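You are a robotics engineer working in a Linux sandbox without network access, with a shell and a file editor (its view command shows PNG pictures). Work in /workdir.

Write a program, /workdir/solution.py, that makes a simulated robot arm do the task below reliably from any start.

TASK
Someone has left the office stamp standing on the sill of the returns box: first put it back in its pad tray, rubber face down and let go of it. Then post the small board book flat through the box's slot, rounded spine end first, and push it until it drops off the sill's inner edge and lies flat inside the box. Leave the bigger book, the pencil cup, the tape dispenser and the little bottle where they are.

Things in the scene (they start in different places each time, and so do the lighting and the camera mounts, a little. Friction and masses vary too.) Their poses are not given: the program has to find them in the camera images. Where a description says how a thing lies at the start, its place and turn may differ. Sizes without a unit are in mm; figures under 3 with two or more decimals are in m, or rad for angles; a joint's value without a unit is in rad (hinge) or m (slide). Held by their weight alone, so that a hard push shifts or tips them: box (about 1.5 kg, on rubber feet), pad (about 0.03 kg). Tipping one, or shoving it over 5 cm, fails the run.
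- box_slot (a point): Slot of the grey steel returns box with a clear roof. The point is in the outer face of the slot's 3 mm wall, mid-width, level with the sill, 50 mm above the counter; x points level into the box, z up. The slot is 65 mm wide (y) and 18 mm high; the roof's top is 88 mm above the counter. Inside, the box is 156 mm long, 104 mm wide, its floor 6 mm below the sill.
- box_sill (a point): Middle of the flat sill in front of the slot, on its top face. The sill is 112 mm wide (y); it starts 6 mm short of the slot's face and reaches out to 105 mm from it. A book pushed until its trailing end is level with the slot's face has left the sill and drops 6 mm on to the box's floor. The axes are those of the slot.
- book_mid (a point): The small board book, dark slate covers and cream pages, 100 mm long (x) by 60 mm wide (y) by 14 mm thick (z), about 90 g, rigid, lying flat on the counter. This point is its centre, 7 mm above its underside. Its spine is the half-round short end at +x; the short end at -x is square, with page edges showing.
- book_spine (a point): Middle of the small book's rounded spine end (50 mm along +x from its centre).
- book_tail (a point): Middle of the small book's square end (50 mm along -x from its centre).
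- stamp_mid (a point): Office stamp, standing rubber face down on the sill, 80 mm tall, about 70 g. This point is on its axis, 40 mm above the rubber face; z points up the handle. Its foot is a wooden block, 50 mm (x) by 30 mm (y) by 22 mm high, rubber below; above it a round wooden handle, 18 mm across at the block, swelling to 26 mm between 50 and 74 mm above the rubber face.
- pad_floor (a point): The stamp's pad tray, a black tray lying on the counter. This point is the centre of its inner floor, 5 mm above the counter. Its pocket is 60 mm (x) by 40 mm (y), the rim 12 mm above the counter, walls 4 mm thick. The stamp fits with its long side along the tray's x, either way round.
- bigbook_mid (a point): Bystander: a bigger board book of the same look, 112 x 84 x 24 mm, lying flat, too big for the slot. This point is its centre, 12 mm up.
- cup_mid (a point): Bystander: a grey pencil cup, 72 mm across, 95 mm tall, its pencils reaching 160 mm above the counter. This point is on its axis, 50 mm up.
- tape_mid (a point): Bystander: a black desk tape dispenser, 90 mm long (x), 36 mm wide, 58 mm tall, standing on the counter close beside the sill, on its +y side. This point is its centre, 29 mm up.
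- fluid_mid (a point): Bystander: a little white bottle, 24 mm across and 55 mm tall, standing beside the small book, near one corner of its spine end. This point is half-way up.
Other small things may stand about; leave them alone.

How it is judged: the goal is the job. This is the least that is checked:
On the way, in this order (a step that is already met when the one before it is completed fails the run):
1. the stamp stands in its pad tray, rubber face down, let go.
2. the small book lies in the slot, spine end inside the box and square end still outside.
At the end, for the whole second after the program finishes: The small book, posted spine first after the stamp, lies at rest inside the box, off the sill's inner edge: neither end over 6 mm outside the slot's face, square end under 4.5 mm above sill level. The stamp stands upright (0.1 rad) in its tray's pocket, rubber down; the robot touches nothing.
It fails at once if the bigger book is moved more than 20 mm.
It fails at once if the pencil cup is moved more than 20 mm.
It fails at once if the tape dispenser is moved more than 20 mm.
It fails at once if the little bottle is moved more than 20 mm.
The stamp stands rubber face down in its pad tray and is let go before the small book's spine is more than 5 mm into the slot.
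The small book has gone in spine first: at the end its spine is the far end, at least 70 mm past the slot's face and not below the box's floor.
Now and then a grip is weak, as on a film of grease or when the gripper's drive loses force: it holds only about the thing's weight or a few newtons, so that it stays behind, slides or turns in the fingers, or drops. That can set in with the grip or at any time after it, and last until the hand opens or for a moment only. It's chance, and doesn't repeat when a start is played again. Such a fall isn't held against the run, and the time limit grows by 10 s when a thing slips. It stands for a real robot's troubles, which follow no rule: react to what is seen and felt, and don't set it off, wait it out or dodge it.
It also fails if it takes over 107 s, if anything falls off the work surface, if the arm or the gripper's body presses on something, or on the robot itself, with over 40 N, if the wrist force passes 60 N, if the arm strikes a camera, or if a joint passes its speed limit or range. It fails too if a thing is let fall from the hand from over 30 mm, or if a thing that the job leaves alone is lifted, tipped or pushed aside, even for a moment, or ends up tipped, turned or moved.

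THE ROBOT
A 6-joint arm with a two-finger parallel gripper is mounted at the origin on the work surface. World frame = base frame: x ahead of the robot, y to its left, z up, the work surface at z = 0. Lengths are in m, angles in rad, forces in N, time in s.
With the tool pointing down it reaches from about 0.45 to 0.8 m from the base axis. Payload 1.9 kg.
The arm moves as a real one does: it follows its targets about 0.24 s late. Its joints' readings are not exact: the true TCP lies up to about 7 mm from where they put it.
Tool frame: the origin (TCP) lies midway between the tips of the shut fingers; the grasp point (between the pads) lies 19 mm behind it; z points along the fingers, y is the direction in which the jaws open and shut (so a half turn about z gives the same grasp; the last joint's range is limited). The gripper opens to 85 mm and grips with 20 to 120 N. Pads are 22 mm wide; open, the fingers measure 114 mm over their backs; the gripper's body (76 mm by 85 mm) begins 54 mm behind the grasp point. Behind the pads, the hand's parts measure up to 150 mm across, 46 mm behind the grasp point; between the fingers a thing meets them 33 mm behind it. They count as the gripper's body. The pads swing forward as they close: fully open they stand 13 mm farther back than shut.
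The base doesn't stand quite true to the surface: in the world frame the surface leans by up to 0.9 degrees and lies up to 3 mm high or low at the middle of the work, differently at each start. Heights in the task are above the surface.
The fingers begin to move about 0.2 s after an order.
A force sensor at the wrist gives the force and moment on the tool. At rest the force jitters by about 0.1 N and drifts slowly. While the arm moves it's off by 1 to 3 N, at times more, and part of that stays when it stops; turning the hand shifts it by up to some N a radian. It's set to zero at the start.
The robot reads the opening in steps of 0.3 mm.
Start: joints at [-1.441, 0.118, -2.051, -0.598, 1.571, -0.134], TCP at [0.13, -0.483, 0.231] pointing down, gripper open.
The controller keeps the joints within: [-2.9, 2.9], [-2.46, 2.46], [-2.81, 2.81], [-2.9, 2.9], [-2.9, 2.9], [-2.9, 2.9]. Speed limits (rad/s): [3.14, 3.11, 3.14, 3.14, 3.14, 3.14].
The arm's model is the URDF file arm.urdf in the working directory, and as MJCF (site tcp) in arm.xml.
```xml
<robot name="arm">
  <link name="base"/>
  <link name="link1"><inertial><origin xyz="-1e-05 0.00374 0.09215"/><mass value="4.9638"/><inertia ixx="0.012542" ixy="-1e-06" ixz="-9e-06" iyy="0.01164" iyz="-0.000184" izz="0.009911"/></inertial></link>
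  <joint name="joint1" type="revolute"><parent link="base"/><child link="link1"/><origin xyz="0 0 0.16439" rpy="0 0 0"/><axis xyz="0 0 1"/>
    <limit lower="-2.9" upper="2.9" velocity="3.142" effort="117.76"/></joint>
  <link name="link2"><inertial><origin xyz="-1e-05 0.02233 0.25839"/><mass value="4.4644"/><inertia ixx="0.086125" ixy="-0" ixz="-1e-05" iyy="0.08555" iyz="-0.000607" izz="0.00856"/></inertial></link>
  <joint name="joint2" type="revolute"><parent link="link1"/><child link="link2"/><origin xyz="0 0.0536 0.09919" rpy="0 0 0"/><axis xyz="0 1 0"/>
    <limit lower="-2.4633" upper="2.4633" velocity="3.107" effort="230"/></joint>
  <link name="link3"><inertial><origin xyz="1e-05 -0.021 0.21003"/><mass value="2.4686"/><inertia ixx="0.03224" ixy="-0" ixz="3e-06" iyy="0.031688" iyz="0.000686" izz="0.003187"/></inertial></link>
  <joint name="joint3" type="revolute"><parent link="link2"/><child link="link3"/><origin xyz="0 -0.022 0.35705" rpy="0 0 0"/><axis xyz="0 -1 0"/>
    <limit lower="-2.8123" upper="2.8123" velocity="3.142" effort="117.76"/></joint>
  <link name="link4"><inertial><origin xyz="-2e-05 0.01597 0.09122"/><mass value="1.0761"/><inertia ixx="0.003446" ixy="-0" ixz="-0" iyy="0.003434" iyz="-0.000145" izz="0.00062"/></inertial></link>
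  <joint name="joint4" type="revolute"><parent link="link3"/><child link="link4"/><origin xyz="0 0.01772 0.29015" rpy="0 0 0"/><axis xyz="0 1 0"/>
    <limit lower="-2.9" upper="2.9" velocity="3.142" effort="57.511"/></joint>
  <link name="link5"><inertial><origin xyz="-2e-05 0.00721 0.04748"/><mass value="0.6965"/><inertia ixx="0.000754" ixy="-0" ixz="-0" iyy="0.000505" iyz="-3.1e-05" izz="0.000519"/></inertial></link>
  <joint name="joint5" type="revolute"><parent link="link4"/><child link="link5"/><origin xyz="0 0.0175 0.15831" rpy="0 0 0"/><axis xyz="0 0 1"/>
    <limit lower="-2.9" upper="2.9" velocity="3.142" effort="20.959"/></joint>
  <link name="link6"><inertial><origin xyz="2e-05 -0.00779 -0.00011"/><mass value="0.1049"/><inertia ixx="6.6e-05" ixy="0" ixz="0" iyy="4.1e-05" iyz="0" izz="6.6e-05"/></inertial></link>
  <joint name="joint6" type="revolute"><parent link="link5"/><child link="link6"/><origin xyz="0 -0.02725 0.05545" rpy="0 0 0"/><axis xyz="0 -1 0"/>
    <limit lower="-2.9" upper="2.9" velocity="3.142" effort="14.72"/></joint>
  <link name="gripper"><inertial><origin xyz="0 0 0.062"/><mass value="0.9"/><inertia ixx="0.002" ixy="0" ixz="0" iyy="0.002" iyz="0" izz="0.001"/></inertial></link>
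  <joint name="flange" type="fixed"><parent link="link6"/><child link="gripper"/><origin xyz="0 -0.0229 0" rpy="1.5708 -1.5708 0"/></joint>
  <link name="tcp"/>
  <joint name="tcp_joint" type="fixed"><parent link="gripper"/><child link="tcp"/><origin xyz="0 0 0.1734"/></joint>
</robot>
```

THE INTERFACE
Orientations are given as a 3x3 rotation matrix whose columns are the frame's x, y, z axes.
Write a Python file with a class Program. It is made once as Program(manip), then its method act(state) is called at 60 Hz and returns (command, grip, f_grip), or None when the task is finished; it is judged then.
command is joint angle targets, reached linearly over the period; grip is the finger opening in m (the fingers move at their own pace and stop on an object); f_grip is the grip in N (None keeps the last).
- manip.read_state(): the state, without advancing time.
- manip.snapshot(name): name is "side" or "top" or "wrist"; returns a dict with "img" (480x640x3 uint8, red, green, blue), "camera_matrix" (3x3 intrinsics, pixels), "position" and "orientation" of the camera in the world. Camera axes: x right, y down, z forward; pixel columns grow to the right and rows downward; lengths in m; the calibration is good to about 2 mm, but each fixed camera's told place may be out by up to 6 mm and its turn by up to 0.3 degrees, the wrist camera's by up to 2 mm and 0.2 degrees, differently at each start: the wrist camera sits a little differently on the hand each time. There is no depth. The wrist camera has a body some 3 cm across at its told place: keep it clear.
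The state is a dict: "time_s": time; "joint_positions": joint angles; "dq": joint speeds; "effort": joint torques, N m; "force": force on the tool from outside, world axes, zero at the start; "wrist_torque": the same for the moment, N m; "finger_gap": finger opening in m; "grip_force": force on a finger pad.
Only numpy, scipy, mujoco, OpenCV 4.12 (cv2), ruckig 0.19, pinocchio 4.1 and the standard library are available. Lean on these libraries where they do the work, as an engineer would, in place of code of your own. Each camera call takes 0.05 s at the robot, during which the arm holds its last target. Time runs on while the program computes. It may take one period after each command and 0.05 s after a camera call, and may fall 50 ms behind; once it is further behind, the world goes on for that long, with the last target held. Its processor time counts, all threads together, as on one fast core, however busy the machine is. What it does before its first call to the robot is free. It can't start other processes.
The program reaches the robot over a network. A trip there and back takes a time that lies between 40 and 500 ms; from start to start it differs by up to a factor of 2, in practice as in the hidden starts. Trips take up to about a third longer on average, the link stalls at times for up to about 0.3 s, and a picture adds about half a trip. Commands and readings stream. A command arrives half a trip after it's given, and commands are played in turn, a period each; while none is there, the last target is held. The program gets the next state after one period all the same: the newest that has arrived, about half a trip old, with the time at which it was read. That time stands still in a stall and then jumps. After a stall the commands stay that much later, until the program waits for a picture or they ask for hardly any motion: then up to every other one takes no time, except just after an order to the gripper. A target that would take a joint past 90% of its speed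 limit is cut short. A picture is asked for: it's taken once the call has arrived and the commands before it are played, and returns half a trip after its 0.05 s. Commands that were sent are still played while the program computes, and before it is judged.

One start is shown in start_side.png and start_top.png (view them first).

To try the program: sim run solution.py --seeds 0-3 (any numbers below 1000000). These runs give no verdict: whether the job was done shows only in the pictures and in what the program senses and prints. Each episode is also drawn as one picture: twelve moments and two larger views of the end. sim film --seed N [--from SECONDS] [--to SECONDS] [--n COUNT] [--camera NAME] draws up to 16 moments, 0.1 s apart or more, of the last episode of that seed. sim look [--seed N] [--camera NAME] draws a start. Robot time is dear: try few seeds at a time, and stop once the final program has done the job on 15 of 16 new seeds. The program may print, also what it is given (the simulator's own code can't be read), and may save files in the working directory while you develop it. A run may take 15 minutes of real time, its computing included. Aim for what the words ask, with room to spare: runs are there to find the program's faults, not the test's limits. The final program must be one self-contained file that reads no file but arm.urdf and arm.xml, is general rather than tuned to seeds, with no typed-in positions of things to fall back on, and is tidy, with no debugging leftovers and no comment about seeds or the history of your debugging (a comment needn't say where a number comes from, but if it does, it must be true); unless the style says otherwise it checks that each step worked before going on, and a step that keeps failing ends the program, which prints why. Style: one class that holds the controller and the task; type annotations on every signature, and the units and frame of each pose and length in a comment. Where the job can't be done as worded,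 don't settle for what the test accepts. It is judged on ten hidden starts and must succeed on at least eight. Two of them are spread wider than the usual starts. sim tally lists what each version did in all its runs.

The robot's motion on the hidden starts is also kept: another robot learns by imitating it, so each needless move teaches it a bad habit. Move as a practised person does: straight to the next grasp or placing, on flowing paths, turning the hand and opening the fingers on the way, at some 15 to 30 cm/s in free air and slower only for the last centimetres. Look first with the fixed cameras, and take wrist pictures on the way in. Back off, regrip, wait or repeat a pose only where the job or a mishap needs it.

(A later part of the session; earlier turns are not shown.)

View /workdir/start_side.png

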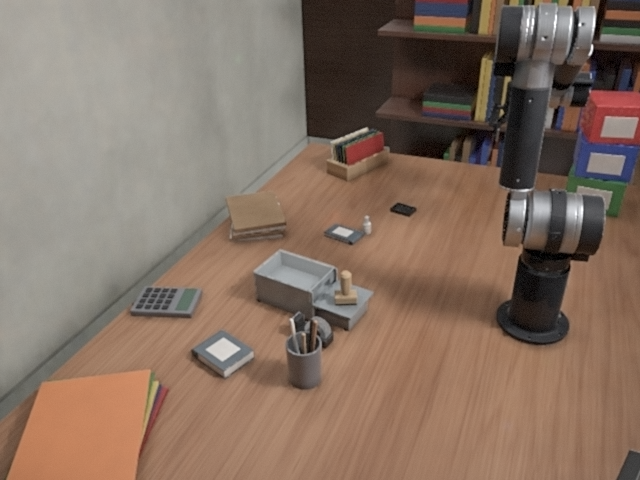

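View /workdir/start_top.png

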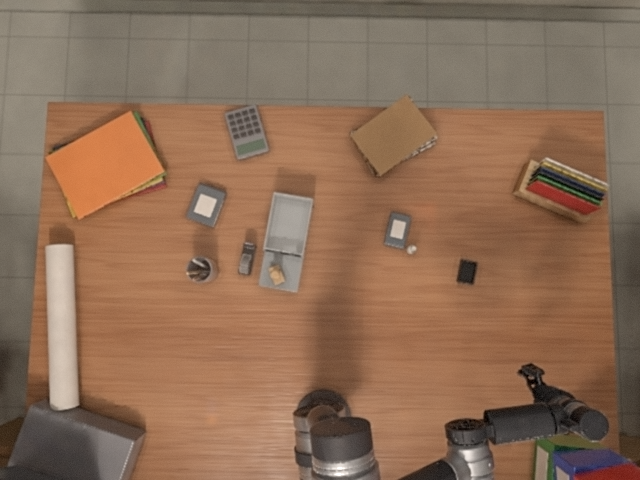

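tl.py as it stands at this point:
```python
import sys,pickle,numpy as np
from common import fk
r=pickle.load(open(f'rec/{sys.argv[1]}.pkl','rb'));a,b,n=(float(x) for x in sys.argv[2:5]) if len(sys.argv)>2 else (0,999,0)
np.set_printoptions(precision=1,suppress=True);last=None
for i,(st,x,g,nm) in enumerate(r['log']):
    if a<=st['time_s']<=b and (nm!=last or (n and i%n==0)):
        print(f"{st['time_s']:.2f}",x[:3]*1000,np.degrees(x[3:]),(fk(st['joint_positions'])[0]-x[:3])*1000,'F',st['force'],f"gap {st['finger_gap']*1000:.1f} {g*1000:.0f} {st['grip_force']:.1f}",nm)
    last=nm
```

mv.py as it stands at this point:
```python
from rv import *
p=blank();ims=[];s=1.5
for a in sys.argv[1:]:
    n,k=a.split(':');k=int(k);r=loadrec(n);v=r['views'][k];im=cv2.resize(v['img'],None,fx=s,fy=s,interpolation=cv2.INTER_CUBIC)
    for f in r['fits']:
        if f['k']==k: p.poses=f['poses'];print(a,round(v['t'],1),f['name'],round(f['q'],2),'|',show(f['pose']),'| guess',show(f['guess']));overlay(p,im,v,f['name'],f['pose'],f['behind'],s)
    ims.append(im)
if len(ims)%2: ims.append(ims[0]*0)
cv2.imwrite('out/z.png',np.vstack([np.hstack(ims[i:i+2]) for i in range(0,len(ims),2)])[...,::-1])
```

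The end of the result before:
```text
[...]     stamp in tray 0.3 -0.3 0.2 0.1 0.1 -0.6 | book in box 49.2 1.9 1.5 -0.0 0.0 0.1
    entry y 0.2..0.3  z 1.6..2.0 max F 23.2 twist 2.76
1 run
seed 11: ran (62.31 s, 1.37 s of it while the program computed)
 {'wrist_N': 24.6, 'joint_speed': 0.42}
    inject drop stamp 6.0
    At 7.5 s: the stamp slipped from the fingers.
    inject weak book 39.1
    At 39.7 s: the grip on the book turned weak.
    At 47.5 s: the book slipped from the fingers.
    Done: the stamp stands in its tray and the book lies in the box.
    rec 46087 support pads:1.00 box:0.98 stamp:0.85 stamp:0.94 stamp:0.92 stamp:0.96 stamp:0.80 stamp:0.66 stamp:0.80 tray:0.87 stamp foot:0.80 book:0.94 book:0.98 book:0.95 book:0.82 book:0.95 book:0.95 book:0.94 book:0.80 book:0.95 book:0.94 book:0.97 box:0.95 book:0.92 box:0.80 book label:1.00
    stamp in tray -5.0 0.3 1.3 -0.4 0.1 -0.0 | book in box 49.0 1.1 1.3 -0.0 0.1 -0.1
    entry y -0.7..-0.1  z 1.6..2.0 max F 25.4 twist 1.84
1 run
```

```bash
cd /workdir && python tl.py 46087 7 62 0 | cut -c1-190; python - <<'E'
import pickle,numpy as np
for n in('46087','49616'):
    r=pickle.load(open(f'rec/{n}.pkl','rb'));print([(v['k'],round(v['t'],1)) for v in r['views']])
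    last=-9
    for st,x,g,nm in r['log']:
        if np.linalg.norm(st['force'])>12 and st['time_s']>last+.15: last=st['time_s'];print(n,round(last,2),st['force'].round(1),nm)
E
```

```bash
cd /workdir && python tl.py 46087 46 47.6 5 | cut -c1-150;python tl.py 49616 22 24 5 | cut -c1-150; python mv.py 46087:6 46087:7 46087:8 46087:9
```

View /workdir/out/z.png

```text
7.52 [375.1 298.3 115.1] [-42.4  -0.1  -0. ] [  9.8 -37.4   4.9] F [-1.9  1.1 -0.4] gap 25.9 54 0.0 _persist/_find_again/_wait
7.82 [375.1 298.3 115.1] [-42.4  -0.1  -0. ] [-0.7 -5.  -0.4] F [0.3 0.2 0.6] gap 54.1 54 0.0 _persist/_find_again/_travel/_follow
9.13 [387.7 148.8 210.9] [-42.4 -18.2  -0.1] [-1.9 39.2 -2.5] F [-0.7 -1.9  0.1] gap 54.1 54 0.0 _persist/_find_again/_wait
9.43 [387.7 148.8 210.9] [-42.4 -18.2  -0.1] [0.  6.4 1.5] F [-0.1  0.5 -0.1] gap 54.1 54 0.0 _persist/_return_stamp/_right_stamp/_travel/_follow
11.86 [378.8  36.2  60. ] [ 2.4 15.  -0. ] [ 0.5 15.4 25.6] F [0.2 0.8 0.3] gap 52.1 52 0.0 _persist/_return_stamp/_right_stamp/_wait
12.06 [378.8  36.2  60. ] [ 2.4 15.  -0. ] [-0.6  3.9  7.5] F [0.3 0.1 0.1] gap 52.1 52 0.0 _persist/_return_stamp/_right_stamp/_glide/_follow
13.47 [379.5  32.4   7.4] [ 1.3 15.   0. ] [ 0.3 -0.3 10.5] F [ 0.5  0.6 -0.3] gap 52.1 0 0.0 _persist/_return_stamp/_right_stamp/_grasp
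14.00 [379.5  32.4   7.4] [ 1.3 15.   0. ] [ 0.2 -0.1  0.4] F [ 0.4 -0.1  2.8] gap 29.5 0 30.2 _persist/_return_stamp/_right_stamp/_travel/_follow
16.04 [490.9 105.3  38.4] [-72.7  13.1   0.2] [-13.5 -10.9  21.5] F [ 1.7  0.8 -0.2] gap 29.5 0 29.8 _persist/_return_stamp/_right_stamp/_glide/_follow
17.18 [490.9 105.3   9.4] [-72.7  13.1   0.2] [-0.   0.   9.2] F [ 0.2 -1.1 -0.9] gap 29.5 0 29.8 _persist/_return_stamp/_right_stamp/_release/_wait
17.58 [490.9 105.3   9.4] [-72.7  13.1   0.2] [0.7 0.3 1.3] F [-1.4 -0.8  7.7] gap 29.5 52 30.9 _persist/_return_stamp/_right_stamp/_glide/_follow
18.35 [490.9 105.3  69.4] [-72.7  13.1   0.2] [  1.1   0.3 -30.3] F [ 0.5 -0.7  0.1] gap 52.1 52 0.0 _persist/_return_stamp/_right_stamp/_travel/_follow
19.88 [478.6 144.6  63.2] [-72.8 -45.    0. ] [ 2.4 -8.4  4. ] F [-1.   0.2 -0.7] gap 47.5 48 0.0 _persist/_return_stamp/_right_stamp/_wait
20.07 [478.6 144.6  63.2] [-72.8 -45.    0. ] [ 0.9 -1.4  3.1] F [-1.1  0.6 -0.3] gap 47.5 48 0.0 _persist/_return_stamp/_right_stamp/_glide/_follow
21.50 [478.1 148.1   9.6] [-73.6 -45.    0. ] [-0.1 -0.4 10.3] F [-0.1  0.2 -0.3] gap 47.5 0 0.0 _persist/_return_stamp/_right_stamp/_grasp
22.03 [478.1 148.1   9.6] [-73.6 -45.    0. ] [0.1 0.  0.4] F [-0.3  0.5  1.3] gap 24.9 0 29.0 _persist/_return_stamp/_right_stamp/_travel/_follow
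24.52 [548.1 115.4  89. ] [-79.3  63.7   0. ] [-5.6  5.9  2.6] F [-0.3  0.3 -0.9] gap 24.9 0 26.3 _persist/_return_stamp/_right_stamp/_glide/_follow
25.65 [548.1 115.4  60. ] [-79.3  63.7   0. ] [ 0.5 -0.1  9.6] F [-0.2 -0.6 -1.3] gap 24.9 0 26.3 _persist/_return_stamp/_right_stamp/_release/_wait
26.05 [548.1 115.4  60. ] [-79.3  63.7   0. ] [-0.  -0.   0.5] F [-0.1 -1.  -1.3] gap 24.9 48 26.3 _persist/_return_stamp/_right_stamp/_glide/_follow
26.82 [548.1 115.4 120. ] [-79.3  63.7   0. ] [ -1.2   0.3 -31.6] F [ 0.6 -1.3 -0.6] gap 47.5 48 0.0 _persist/_return_stamp/_pick_stamp/_travel/_follow
28.07 [548.8 111.3 112. ] [-63.5  -0.    0. ] [-0.  -0.5 -0.3] F [-0.6 -0.4  1. ] gap 54.1 54 0.0 _persist/_return_stamp/_pick_stamp/_wait
28.16 [548.8 111.3 112. ] [-63.5   0.    0. ] [ 0.3 -0.8 -0. ] F [-0.3  0.2  0.2] gap 54.1 54 0.0 _persist/_return_stamp/_pick_stamp/_glide/_follow
29.58 [545.6 120.7  36.3] [-64.3   3.6   1.5] [-0.7  1.2 11. ] F [ 0.3 -0.1  0.2] gap 54.1 0 0.0 _persist/_return_stamp/_pick_stamp/_grasp
30.18 [545.6 120.7  36.3] [-64.3   3.6   1.5] [ 0.2 -0.   0.4] F [0.3 0.2 0.7] gap 25.2 0 24.9 _persist/_return_stamp/_place_stamp/_travel/_follow
32.14 [360.3 304.7  94. ] [15.  0.  0.] [ 19.2 -19.9   8.3] F [0.3 0.9 1. ] gap 25.2 0 24.8 _persist/_return_stamp/_place_stamp/_wait
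32.23 [360.3 304.7  94. ] [15. -0. -0.] [ 11.6 -11.9   8.3] F [-1.1 -0.7  0.9] gap 25.2 0 24.8 _persist/_return_stamp/_place_stamp/_glide/_follow
33.90 [378.5 315.9  34.9] [15.7 -5.4 -0.1] [-1.5 -0.9  9.8] F [ 0.6  0.3 -0.8] gap 25.2 0 24.8 _persist/_return_stamp/_place_stamp/_release/_wait
34.29 [378.5 315.9  34.9] [15.7 -5.4 -0.1] [2.3 0.6 4.2] F [ 2.2 -2.7 23.1] gap 25.2 54 26.7 _persist/_return_stamp/_place_stamp/_wait
34.42 [378.5 315.9  34.9] [15.7 -5.4 -0.1] [2.  0.5 3.1] F [-0.1  0.9  1.1] gap 30.9 54 0.0 _persist/_post_book/_pick_book/_travel/_follow
36.81 [661.6 182.4  68.4] [80.  0.  0.] [-29.4  18.3  16.1] F [ 0.8 -2.8 -0.8] gap 78.0 78 0.0 _persist/_post_book/_pick_book/_wait
36.90 [661.6 182.4  68.4] [80. -0. -0.] [-16.4  12.2  12.6] F [ 0.5 -0.3 -0.2] gap 78.0 78 0.0 _persist/_post_book/_pick_book/_glide/_follow
38.28 [665.3 183.5  -2.6] [80.9 -0.2 -0.2] [-0.5 -0.5 10.7] F [-0.   0.6 -0.4] gap 78.0 0 0.0 _persist/_post_book/_pick_book/_grasp
38.81 [665.3 183.5  -2.6] [80.9 -0.2 -0.2] [ 0.4 -0.   0.8] F [0.1 1.2 1.4] gap 59.1 0 28.4 _persist/_post_book/_bring_book/_travel/_follow
39.66 [646.8 164.   62.1] [73.8 -0.3 -0.2] [ 16.2  16.1 -18.5] F [-0.2  0.5  1.6] gap 59.1 0 3.0 _persist/_put_back/_wait
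39.90 [646.8 164.   62.1] [73.8 -0.3 -0.2] [ 5.2  5.5 -4.8] F [-0.4 -0.  -1.5] gap 59.1 0 3.0 _persist/_put_back/_glide/_follow
41.77 [665.3 183.5  -1.6] [80.9 -0.2 -0.2] [-3.  -2.6  9.4] F [ 0.2  0.7 -1.1] gap 59.1 0 3.0 _persist/_put_back/_release/_wait
42.17 [665.3 183.5  -1.6] [80.9 -0.2 -0.2] [-0.3 -0.1  0.5] F [ 0.1  1.1 -0.9] gap 59.1 78 28.1 _persist/_find_again/_wait
42.48 [665.3 183.5  -1.6] [80.9 -0.2 -0.2] [0.2 0.1 0.4] F [0.3 0.8 0.1] gap 78.0 78 0.0 _persist/_find_again/_travel/_follow
43.27 [665.3 183.5  68.4] [80.9 -0.2 -0.2] [  1.7   0.3 -32.5] F [-0.3  0.9  1.1] gap 78.0 78 0.0 _persist/_find_again/_wait
43.48 [665.3 183.5  68.4] [80.9 -0.2 -0.2] [ 1.6  0.2 -6.8] F [0.1 0.7 0.3] gap 78.0 78 0.0 _persist/_post_book/_pick_book/_travel/_follow
44.73 [665.3 183.4  68.2] [80.8 -0.4 -0.1] [ 0.7  0.2 28.5] F [0.2 1.6 1.4] gap 78.0 78 0.0 _persist/_post_book/_pick_book/_wait
44.81 [665.3 183.4  68.2] [80.8 -0.4 -0.1] [ 1.9  0.4 22.9] F [1.  1.5 1.1] gap 78.0 78 0.0 _persist/_post_book/_pick_book/_glide/_follow
46.18 [665.6 183.7  -2.8] [80.9 -0.3 -0.4] [-2.1 -1.   9.3] F [ 1.3  1.  -0.2] gap 78.0 0 0.0 _persist/_post_book/_pick_book/_grasp
46.70 [665.6 183.7  -2.8] [80.9 -0.3 -0.4] [0.1 0.2 0.7] F [0.9 1.4 1.1] gap 59.1 0 28.3 _persist/_post_book/_bring_book/_travel/_follow
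47.48 [655.1 172.5  56.5] [76.8 -0.3 -0.3] [ 11.   11.3 -23.9] F [-0.8  3.   1.2] gap 38.5 78 0.0 _persist/_find_again/_wait
47.78 [655.1 172.5  56.5] [76.8 -0.3 -0.3] [ 1.9  2.6 -1.7] F [0.3 0.4 0.2] gap 1.3 78 0.0 _persist/_find_again/_travel/_follow
48.31 [665.6 183.7  67.2] [80.9 -0.3 -0.4] [-10.9 -11.5 -11. ] F [-0.4 -0.6  0.5] gap 77.4 78 0.0 _persist/_find_again/_wait
48.51 [665.6 183.7  67.2] [80.9 -0.3 -0.4] [-2.9 -4.7 -2.3] F [0.1 1.  0.7] gap 78.0 78 0.0 _persist/_post_book/_pick_book/_travel/_follow
49.76 [666.3 183.5  68.1] [80.8 -0.3 -0.2] [ 0.9  0.7 27.8] F [-0.1  0.5  1.7] gap 78.0 78 0.0 _persist/_post_book/_pick_book/_wait
49.84 [666.3 183.5  68.1] [80.8 -0.3 -0.2] [ 1.6  0.9 21.3] F [1.2 0.9 0.8] gap 78.0 78 0.0 _persist/_post_book/_pick_book/_glide/_follow
51.21 [666.5 183.7  -2.5] [80.7 -0.3 -0.4] [-2.2 -1.1  9.2] F [-0.7  1.  -0.2] gap 78.0 0 0.0 _persist/_post_book/_pick_book/_grasp
51.73 [666.5 183.7  -2.5] [80.7 -0.3 -0.4] [0.2 0.2 0.7] F [-0.   1.8  1.3] gap 59.1 0 28.3 _persist/_post_book/_bring_book/_travel/_follow
54.26 [408.2 -89.   66.7] [-18.5  -1.3   0.1] [13.7 12.4 32.2] F [-1.3 -0.5  0.4] gap 59.1 0 27.8 _persist/_post_book/_bring_book/_wait
54.44 [408.2 -89.   66.7] [-18.5  -1.3   0.1] [ 4.2  4.2 11.4] F [-0.5  1.6 -1.2] gap 59.1 0 27.8 _persist/_post_book/_insert_book/_insert_book/_glide/_follow
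56.11 [ 453.5 -104.3   48.6] [-18.9  -2.1   0.1] [-12.3   3.9   0. ] F [ 1.   0.2 -0.6] gap 59.1 0 27.8 _persist/_post_book/_insert_book/_insert_book/_release/_wait
56.51 [ 453.5 -104.3   48.6] [-18.9  -2.1   0.1] [-0.7  0.3  0. ] F [ 0.2  0.2 -0.6] gap 59.1 72 27.8 _persist/_post_book/_insert_book/_insert_book/_glide/_follow
57.34 [387.3 -82.1  52. ] [-18.7  -3.1   0.1] [29.2 -8.3 -3.2] F [ 0.7 -0.7  0.9] gap 72.0 36 0.0 _persist/_post_book/_insert_book/_insert_book/_wait
57.54 [387.3 -82.1  52. ] [-18.7  -3.1   0.1] [ 8.4 -1.1 -1. ] F [-0.1  0.6  0.3] gap 72.0 36 0.0 _persist/_post_book/_push_book/_glide/_follow
59.44 [ 471.8 -110.7   54. ] [-18.7 -11.5   0.1] [-9.7  3.4  0. ] F [-0.5  0.4  0. ] gap 35.9 36 0.1 _persist/_post_book/_push_book/_wait
59.64 [ 471.7 -110.7   54. ] [-18.7 -11.5   0.1] [-3.   1.1  0.7] F [-0.9  0.2  0.5] gap 35.9 36 0.2 _persist/_post_book/_push_book/_glide/_follow
60.24 [ 456.9 -105.7   78.6] [-18.7 -11.5   0.1] [  7.1  -1.9 -23.7] F [-0.2  0.2 -1.4] gap 35.9 36 0.0 _persist/_post_book/_push_book/_wait
60.48 [ 456.9 -105.7   78.6] [-18.7 -11.5   0.1] [ 2.1  0.1 -4.3] F [0.1 0.6 0.9] gap 35.9 36 0.0 
[(0, 0.2), (1, 0.6), (2, 3.5), (3, 9.7), (4, 12.4), (5, 20.4), (6, 28.5), (7, 32.5), (8, 34.7), (9, 37.2), (10, 40.2), (11, 43.8), (12, 45.1), (13, 48.8), (14, 50.1), (15, 54.7), (16, 57.8), (17, 60.8)]
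46087 34.07 [ 0.  -1.8 13.4] _persist/_return_stamp/_place_stamp/_release/_wait
46087 34.23 [ 1.4 -3.9 24. ] _persist/_return_stamp/_place_stamp/_release/_wait
[(0, 0.2), (1, 0.5), (2, 4.4), (3, 7.2), (4, 10.4), (5, 11.1), (6, 15.8), (7, 17.5), (8, 21.5), (9, 25.2), (10, 26.5), (11, 32.9), (12, 36.8), (13, 38.7), (14, 42.5), (15, 46.5), (16, 49.4), (17, 52.2)]
49616 23.07 [-4.4  1.8 22.7] _persist/_post_book/_bring_book/_travel/_follow
49616 28.06 [-1.   0.5 12.9] _persist/_post_book/_bring_book/_travel/_follow
```

```text
46.03 [665.6 183.7  -1.1] [80.9 -0.3 -0.4] [-1.4 -0.8 18.7] F [ 0.7  1.9 -1.2] gap 78.0 78 0.0 _persist/_post_book/_pick_book/_glide/_follow
46.11 [665.6 183.7  -2.7] [80.9 -0.3 -0.4] [-2.1 -1.  13.4] F [0.5 1.  0.6] gap 78.0 78 0.0 _persist/_post_book/_pick_book/_glide/_follow
46.18 [665.6 183.7  -2.8] [80.9 -0.3 -0.4] [-2.1 -1.   9.3] F [ 1.3  1.  -0.2] gap 78.0 0 0.0 _persist/_post_book/_pick_book/_grasp
46.20 [665.6 183.7  -2.8] [80.9 -0.3 -0.4] [-2.  -1.   8.7] F [1.  0.8 0.2] gap 78.0 0 0.0 _persist/_post_book/_pick_book/_grasp
46.28 [665.6 183.7  -2.8] [80.9 -0.3 -0.4] [-1.  -0.6  6.5] F [0.2 0.4 0.4] gap 78.0 0 0.0 _persist/_post_book/_pick_book/_grasp
46.37 [665.6 183.7  -2.8] [80.9 -0.3 -0.4] [-0.4 -0.2  4.4] F [0.1 0.9 0.5] gap 78.0 0 0.0 _persist/_post_book/_pick_book/_grasp
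46.45 [665.6 183.7  -2.8] [80.9 -0.3 -0.4] [-0.3  0.   2.3] F [ 0.1  0.9 -0.2] gap 78.0 0 0.0 _persist/_post_book/_pick_book/_grasp
46.53 [665.6 183.7  -2.8] [80.9 -0.3 -0.4] [-0.3  0.1  1. ] F [0.3 0.6 0.3] gap 78.0 0 0.0 _persist/_post_book/_pick_book/_grasp
46.61 [665.6 183.7  -2.8] [80.9 -0.3 -0.4] [-0.2  0.2  0.6] F [0.3 0.8 0.3] gap 71.0 0 0.0 _persist/_post_book/_pick_book/_grasp
46.70 [665.6 183.7  -2.8] [80.9 -0.3 -0.4] [0.1 0.2 0.7] F [0.9 1.4 1.1] gap 59.1 0 28.3 _persist/_post_book/_bring_book/_travel/_follow
46.77 [665.6 183.7  -2. ] [80.9 -0.3 -0.4] [ 0.3  0.2 -0.1] F [0.1 1.  1.6] gap 59.1 0 28.0 _persist/_post_book/_bring_book/_travel/_follow
46.87 [665.6 183.7   2.3] [80.9 -0.3 -0.4] [ 0.3  0.2 -4.4] F [0.9 1.  1. ] gap 59.1 0 28.1 _persist/_post_book/_bring_book/_travel/_follow
46.94 [665.6 183.7  11.3] [80.9 -0.3 -0.4] [  0.2   0.2 -13.6] F [0.4 0.6 0.3] gap 59.8 0 9.6 _persist/_post_book/_bring_book/_travel/_follow
47.02 [665.6 183.7  24.4] [80.9 -0.3 -0.4] [  0.1   0.2 -26.9] F [0.6 0.5 0.4] gap 59.8 0 3.8 _persist/_post_book/_bring_book/_travel/_follow
47.11 [665.  183.1  38.7] [80.6 -0.3 -0.4] [  0.7   0.8 -41.3] F [0.6 0.5 0.4] gap 59.8 0 3.6 _persist/_post_book/_bring_book/_travel/_follow
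47.19 [661.3 179.2  49.5] [79.2 -0.3 -0.3] [  4.4   4.7 -51.5] F [ 0.7  0.8 -1. ] gap 59.8 0 3.0 _persist/_post_book/_bring_book/_travel/_follow
47.27 [657.4 174.9  54.3] [77.7 -0.3 -0.3] [  8.5   8.9 -51.5] F [ 0.5  0.8 -0.8] gap 59.8 0 2.4 _persist/_post_book/_bring_book/_travel/_follow
47.37 [655.4 172.9  56.2] [76.9 -0.3 -0.3] [ 11.1  11.  -42. ] F [-0.2 -0.6  0.3] gap 56.4 0 0.0 _persist/_post_book/_bring_book/_travel/_follow
47.45 [655.1 172.5  56.5] [76.8 -0.3 -0.3] [ 11.4  11.4 -29.2] F [ 0.1  1.1 -0.1] gap 43.8 78 0.0 _persist/_post_book/_bring_book/_travel/_follow
47.48 [655.1 172.5  56.5] [76.8 -0.3 -0.3] [ 11.   11.3 -23.9] F [-0.8  3.   1.2] gap 38.5 78 0.0 _persist/_find_again/_wait
47.52 [655.1 172.5  56.5] [76.8 -0.3 -0.3] [ 10.1  11.1 -17.8] F [-0.5  3.   1.1] gap 31.9 78 0.0 _persist/_find_again/_wait
22.02 [553.2 343.4  23. ] [182.6  -9.8  -0. ] [ 0.1 -0.2 44.9] F [0.6 2.6 0.6] gap 78.0 78 0.0 _persist/_post_book/_pick_book/_glide/_follow
22.12 [553.2 343.4  14.6] [182.6  -9.8  -0. ] [ 1.3  0.5 45.8] F [-0.7  1.6 -0.5] gap 78.0 78 0.0 _persist/_post_book/_pick_book/_glide/_follow
22.20 [553.2 343.4  10.3] [182.6  -9.8  -0. ] [ 1.7  0.8 40.1] F [0.2 0.9 0.7] gap 78.0 78 0.0 _persist/_post_book/_pick_book/_glide/_follow
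22.28 [553.2 343.4   7.7] [182.6  -9.8  -0. ] [ 0.9  0.5 30.8] F [-0.1  1.7  0.1] gap 78.0 78 0.0 _persist/_post_book/_pick_book/_glide/_follow
22.36 [553.2 343.4   5.2] [182.6  -9.8  -0. ] [ 0.2  0.2 23.1] F [ 0.3  2.  -0.4] gap 78.0 78 0.0 _persist/_post_book/_pick_book/_glide/_follow
22.45 [553.2 343.4   2.7] [182.6  -9.8  -0. ] [-0.2 -0.1 16. ] F [ 0.6  2.7 -0.5] gap 78.0 78 0.0 _persist/_post_book/_pick_book/_glide/_follow
22.52 [553.3 343.4   1. ] [182.6  -9.8  -0. ] [-0.2 -0.1 12.8] F [-0.   2.9 -0.4] gap 78.0 78 0.0 _persist/_post_book/_pick_book/_glide/_follow
22.62 [553.3 343.4   0.8] [182.6  -9.8  -0. ] [0.1 0.  9.1] F [0.1 2.4 0.3] gap 78.0 0 0.0 _persist/_post_book/_pick_book/_grasp
22.69 [553.3 343.4   0.8] [182.6  -9.8  -0. ] [0.3 0.1 6.6] F [ 0.   2.3 -0.1] gap 78.0 0 0.0 _persist/_post_book/_pick_book/_grasp
22.78 [553.3 343.4   0.8] [182.6  -9.8  -0. ] [0.3 0.1 3.8] F [ 0.2  1.5 -0.2] gap 78.0 0 0.0 _persist/_post_book/_pick_book/_grasp
22.87 [553.3 343.4   0.8] [182.6  -9.8  -0. ] [0.1 0.  1.8] F [ 0.1  2.1 -0.4] gap 78.0 0 0.0 _persist/_post_book/_pick_book/_grasp
22.95 [553.3 343.4   0.8] [182.6  -9.8  -0. ] [0.1 0.  0.9] F [ 0.2  2.1 -0. ] gap 76.7 0 0.0 _persist/_post_book/_pick_book/_grasp
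23.03 [553.3 343.4   0.8] [182.6  -9.8  -0. ] [0.1 0.  0.6] F [-0.1  2.1  0.2] gap 65.4 0 0.0 _persist/_post_book/_pick_book/_grasp
23.07 [553.3 343.4   0.8] [182.6  -9.8  -0. ] [0.2 0.  0.6] F [-4.4  1.8 22.7] gap 59.4 0 18.2 _persist/_post_book/_bring_book/_travel/_follow
23.12 [553.3 343.4   0.9] [182.6  -9.8  -0. ] [0.4 0.2 0.7] F [-0.9  2.   3.7] gap 59.1 0 27.4 _persist/_post_book/_bring_book/_travel/_follow
23.20 [553.3 343.4   2.8] [182.6  -9.8  -0. ] [ 0.4  0.1 -1.2] F [-1.   2.1  4.1] gap 59.1 0 27.5 _persist/_post_book/_bring_book/_travel/_follow
23.28 [553.3 343.4   8.9] [182.6  -9.8  -0. ] [ 0.4  0.1 -7.4] F [0.3 2.4 1.9] gap 59.1 0 27.5 _persist/_post_book/_bring_book/_travel/_follow
23.36 [553.3 343.4  19.9] [182.6  -9.8  -0. ] [  0.3   0.1 -18.7] F [-0.1  2.2  0.1] gap 59.8 0 7.1 _persist/_post_book/_bring_book/_travel/_follow
23.44 [553.3 343.4  34.4] [182.6  -9.8  -0. ] [  0.3   0.1 -33.3] F [-0.1  2.4  0.1] gap 60.1 0 2.1 _persist/_post_book/_bring_book/_travel/_follow
23.53 [553.  342.4  49.5] [181.9  -9.8  -0. ] [  0.1   0.9 -48.1] F [-0.   2.1 -0.7] gap 60.1 0 2.0 _persist/_post_book/_bring_book/_travel/_follow
23.62 [552.1 338.9  60. ] [179.6  -9.8   0. ] [ -0.    3.9 -54.2] F [-0.4  2.9 -0.8] gap 60.1 0 1.3 _persist/_post_book/_bring_book/_travel/_follow
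23.70 [551.2 335.6  65. ] [177.4  -9.8   0. ] [  0.8   7.2 -48.9] F [-0.6  2.9  0.4] gap 57.8 0 0.0 _persist/_post_book/_bring_book/_travel/_follow
23.77 [550.8 334.   66.8] [176.3  -9.8   0. ] [  1.3   8.8 -38.8] F [1.4 2.2 0.1] gap 46.5 78 0.0 _persist/_post_book/_bring_book/_travel/_follow
23.87 [550.7 333.7  67.2] [176.1  -9.8   0. ] [  1.9   9.3 -23.5] F [-0.   1.  -0.7] gap 32.2 78 0.0 _persist/_post_book/_bring_book/_travel/_follow
23.90 [550.7 333.7  67.2] [176.1  -9.8   0. ] [  2.1   8.9 -18.5] F [0.4 1.7 0.7] gap 26.9 78 0.0 _persist/_find_again/_wait
23.95 [550.7 333.7  67.2] [176.1  -9.8   0. ] [  1.9   7.8 -12.3] F [-0.2  2.   1. ] gap 18.9 78 0.0 _persist/_find_again/_wait
46087:6 28.5 stamp 0.8 | 545.5 123.3 -1.6 -0.5 -3.9 100.7 | guess 548.8 111.3 2.0 -0.0 0.0 101.5
46087:7 32.5 stamp 0.66 | 361.9 301.0 58.8 -0.2 -1.6 179.0 | guess 364.0 301.1 59.9 -0.1 -0.1 178.4
46087:7 32.5 stamp 0.8 | 362.5 301.5 64.6 1.2 -5.1 179.0 | guess 353.8 295.7 41.0 2.8 -11.1 -167.5
46087:7 32.5 tray 0.87 | 380.0 317.1 1.2 0.1 0.3 -178.7 | guess 381.6 310.4 6.0 0.0 0.0 180.0
46087:8 34.7 stamp foot 0.8 | 385.0 316.9 2.6 -0.3 0.3 -178.7 | guess 380.0 317.1 1.7 0.1 0.3 -178.7
46087:9 37.2 book 0.94 | 665.2 183.5 6.9 -0.2 -0.2 80.9 | guess 661.6 182.4 8.0 0.0 0.0 84.0
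```

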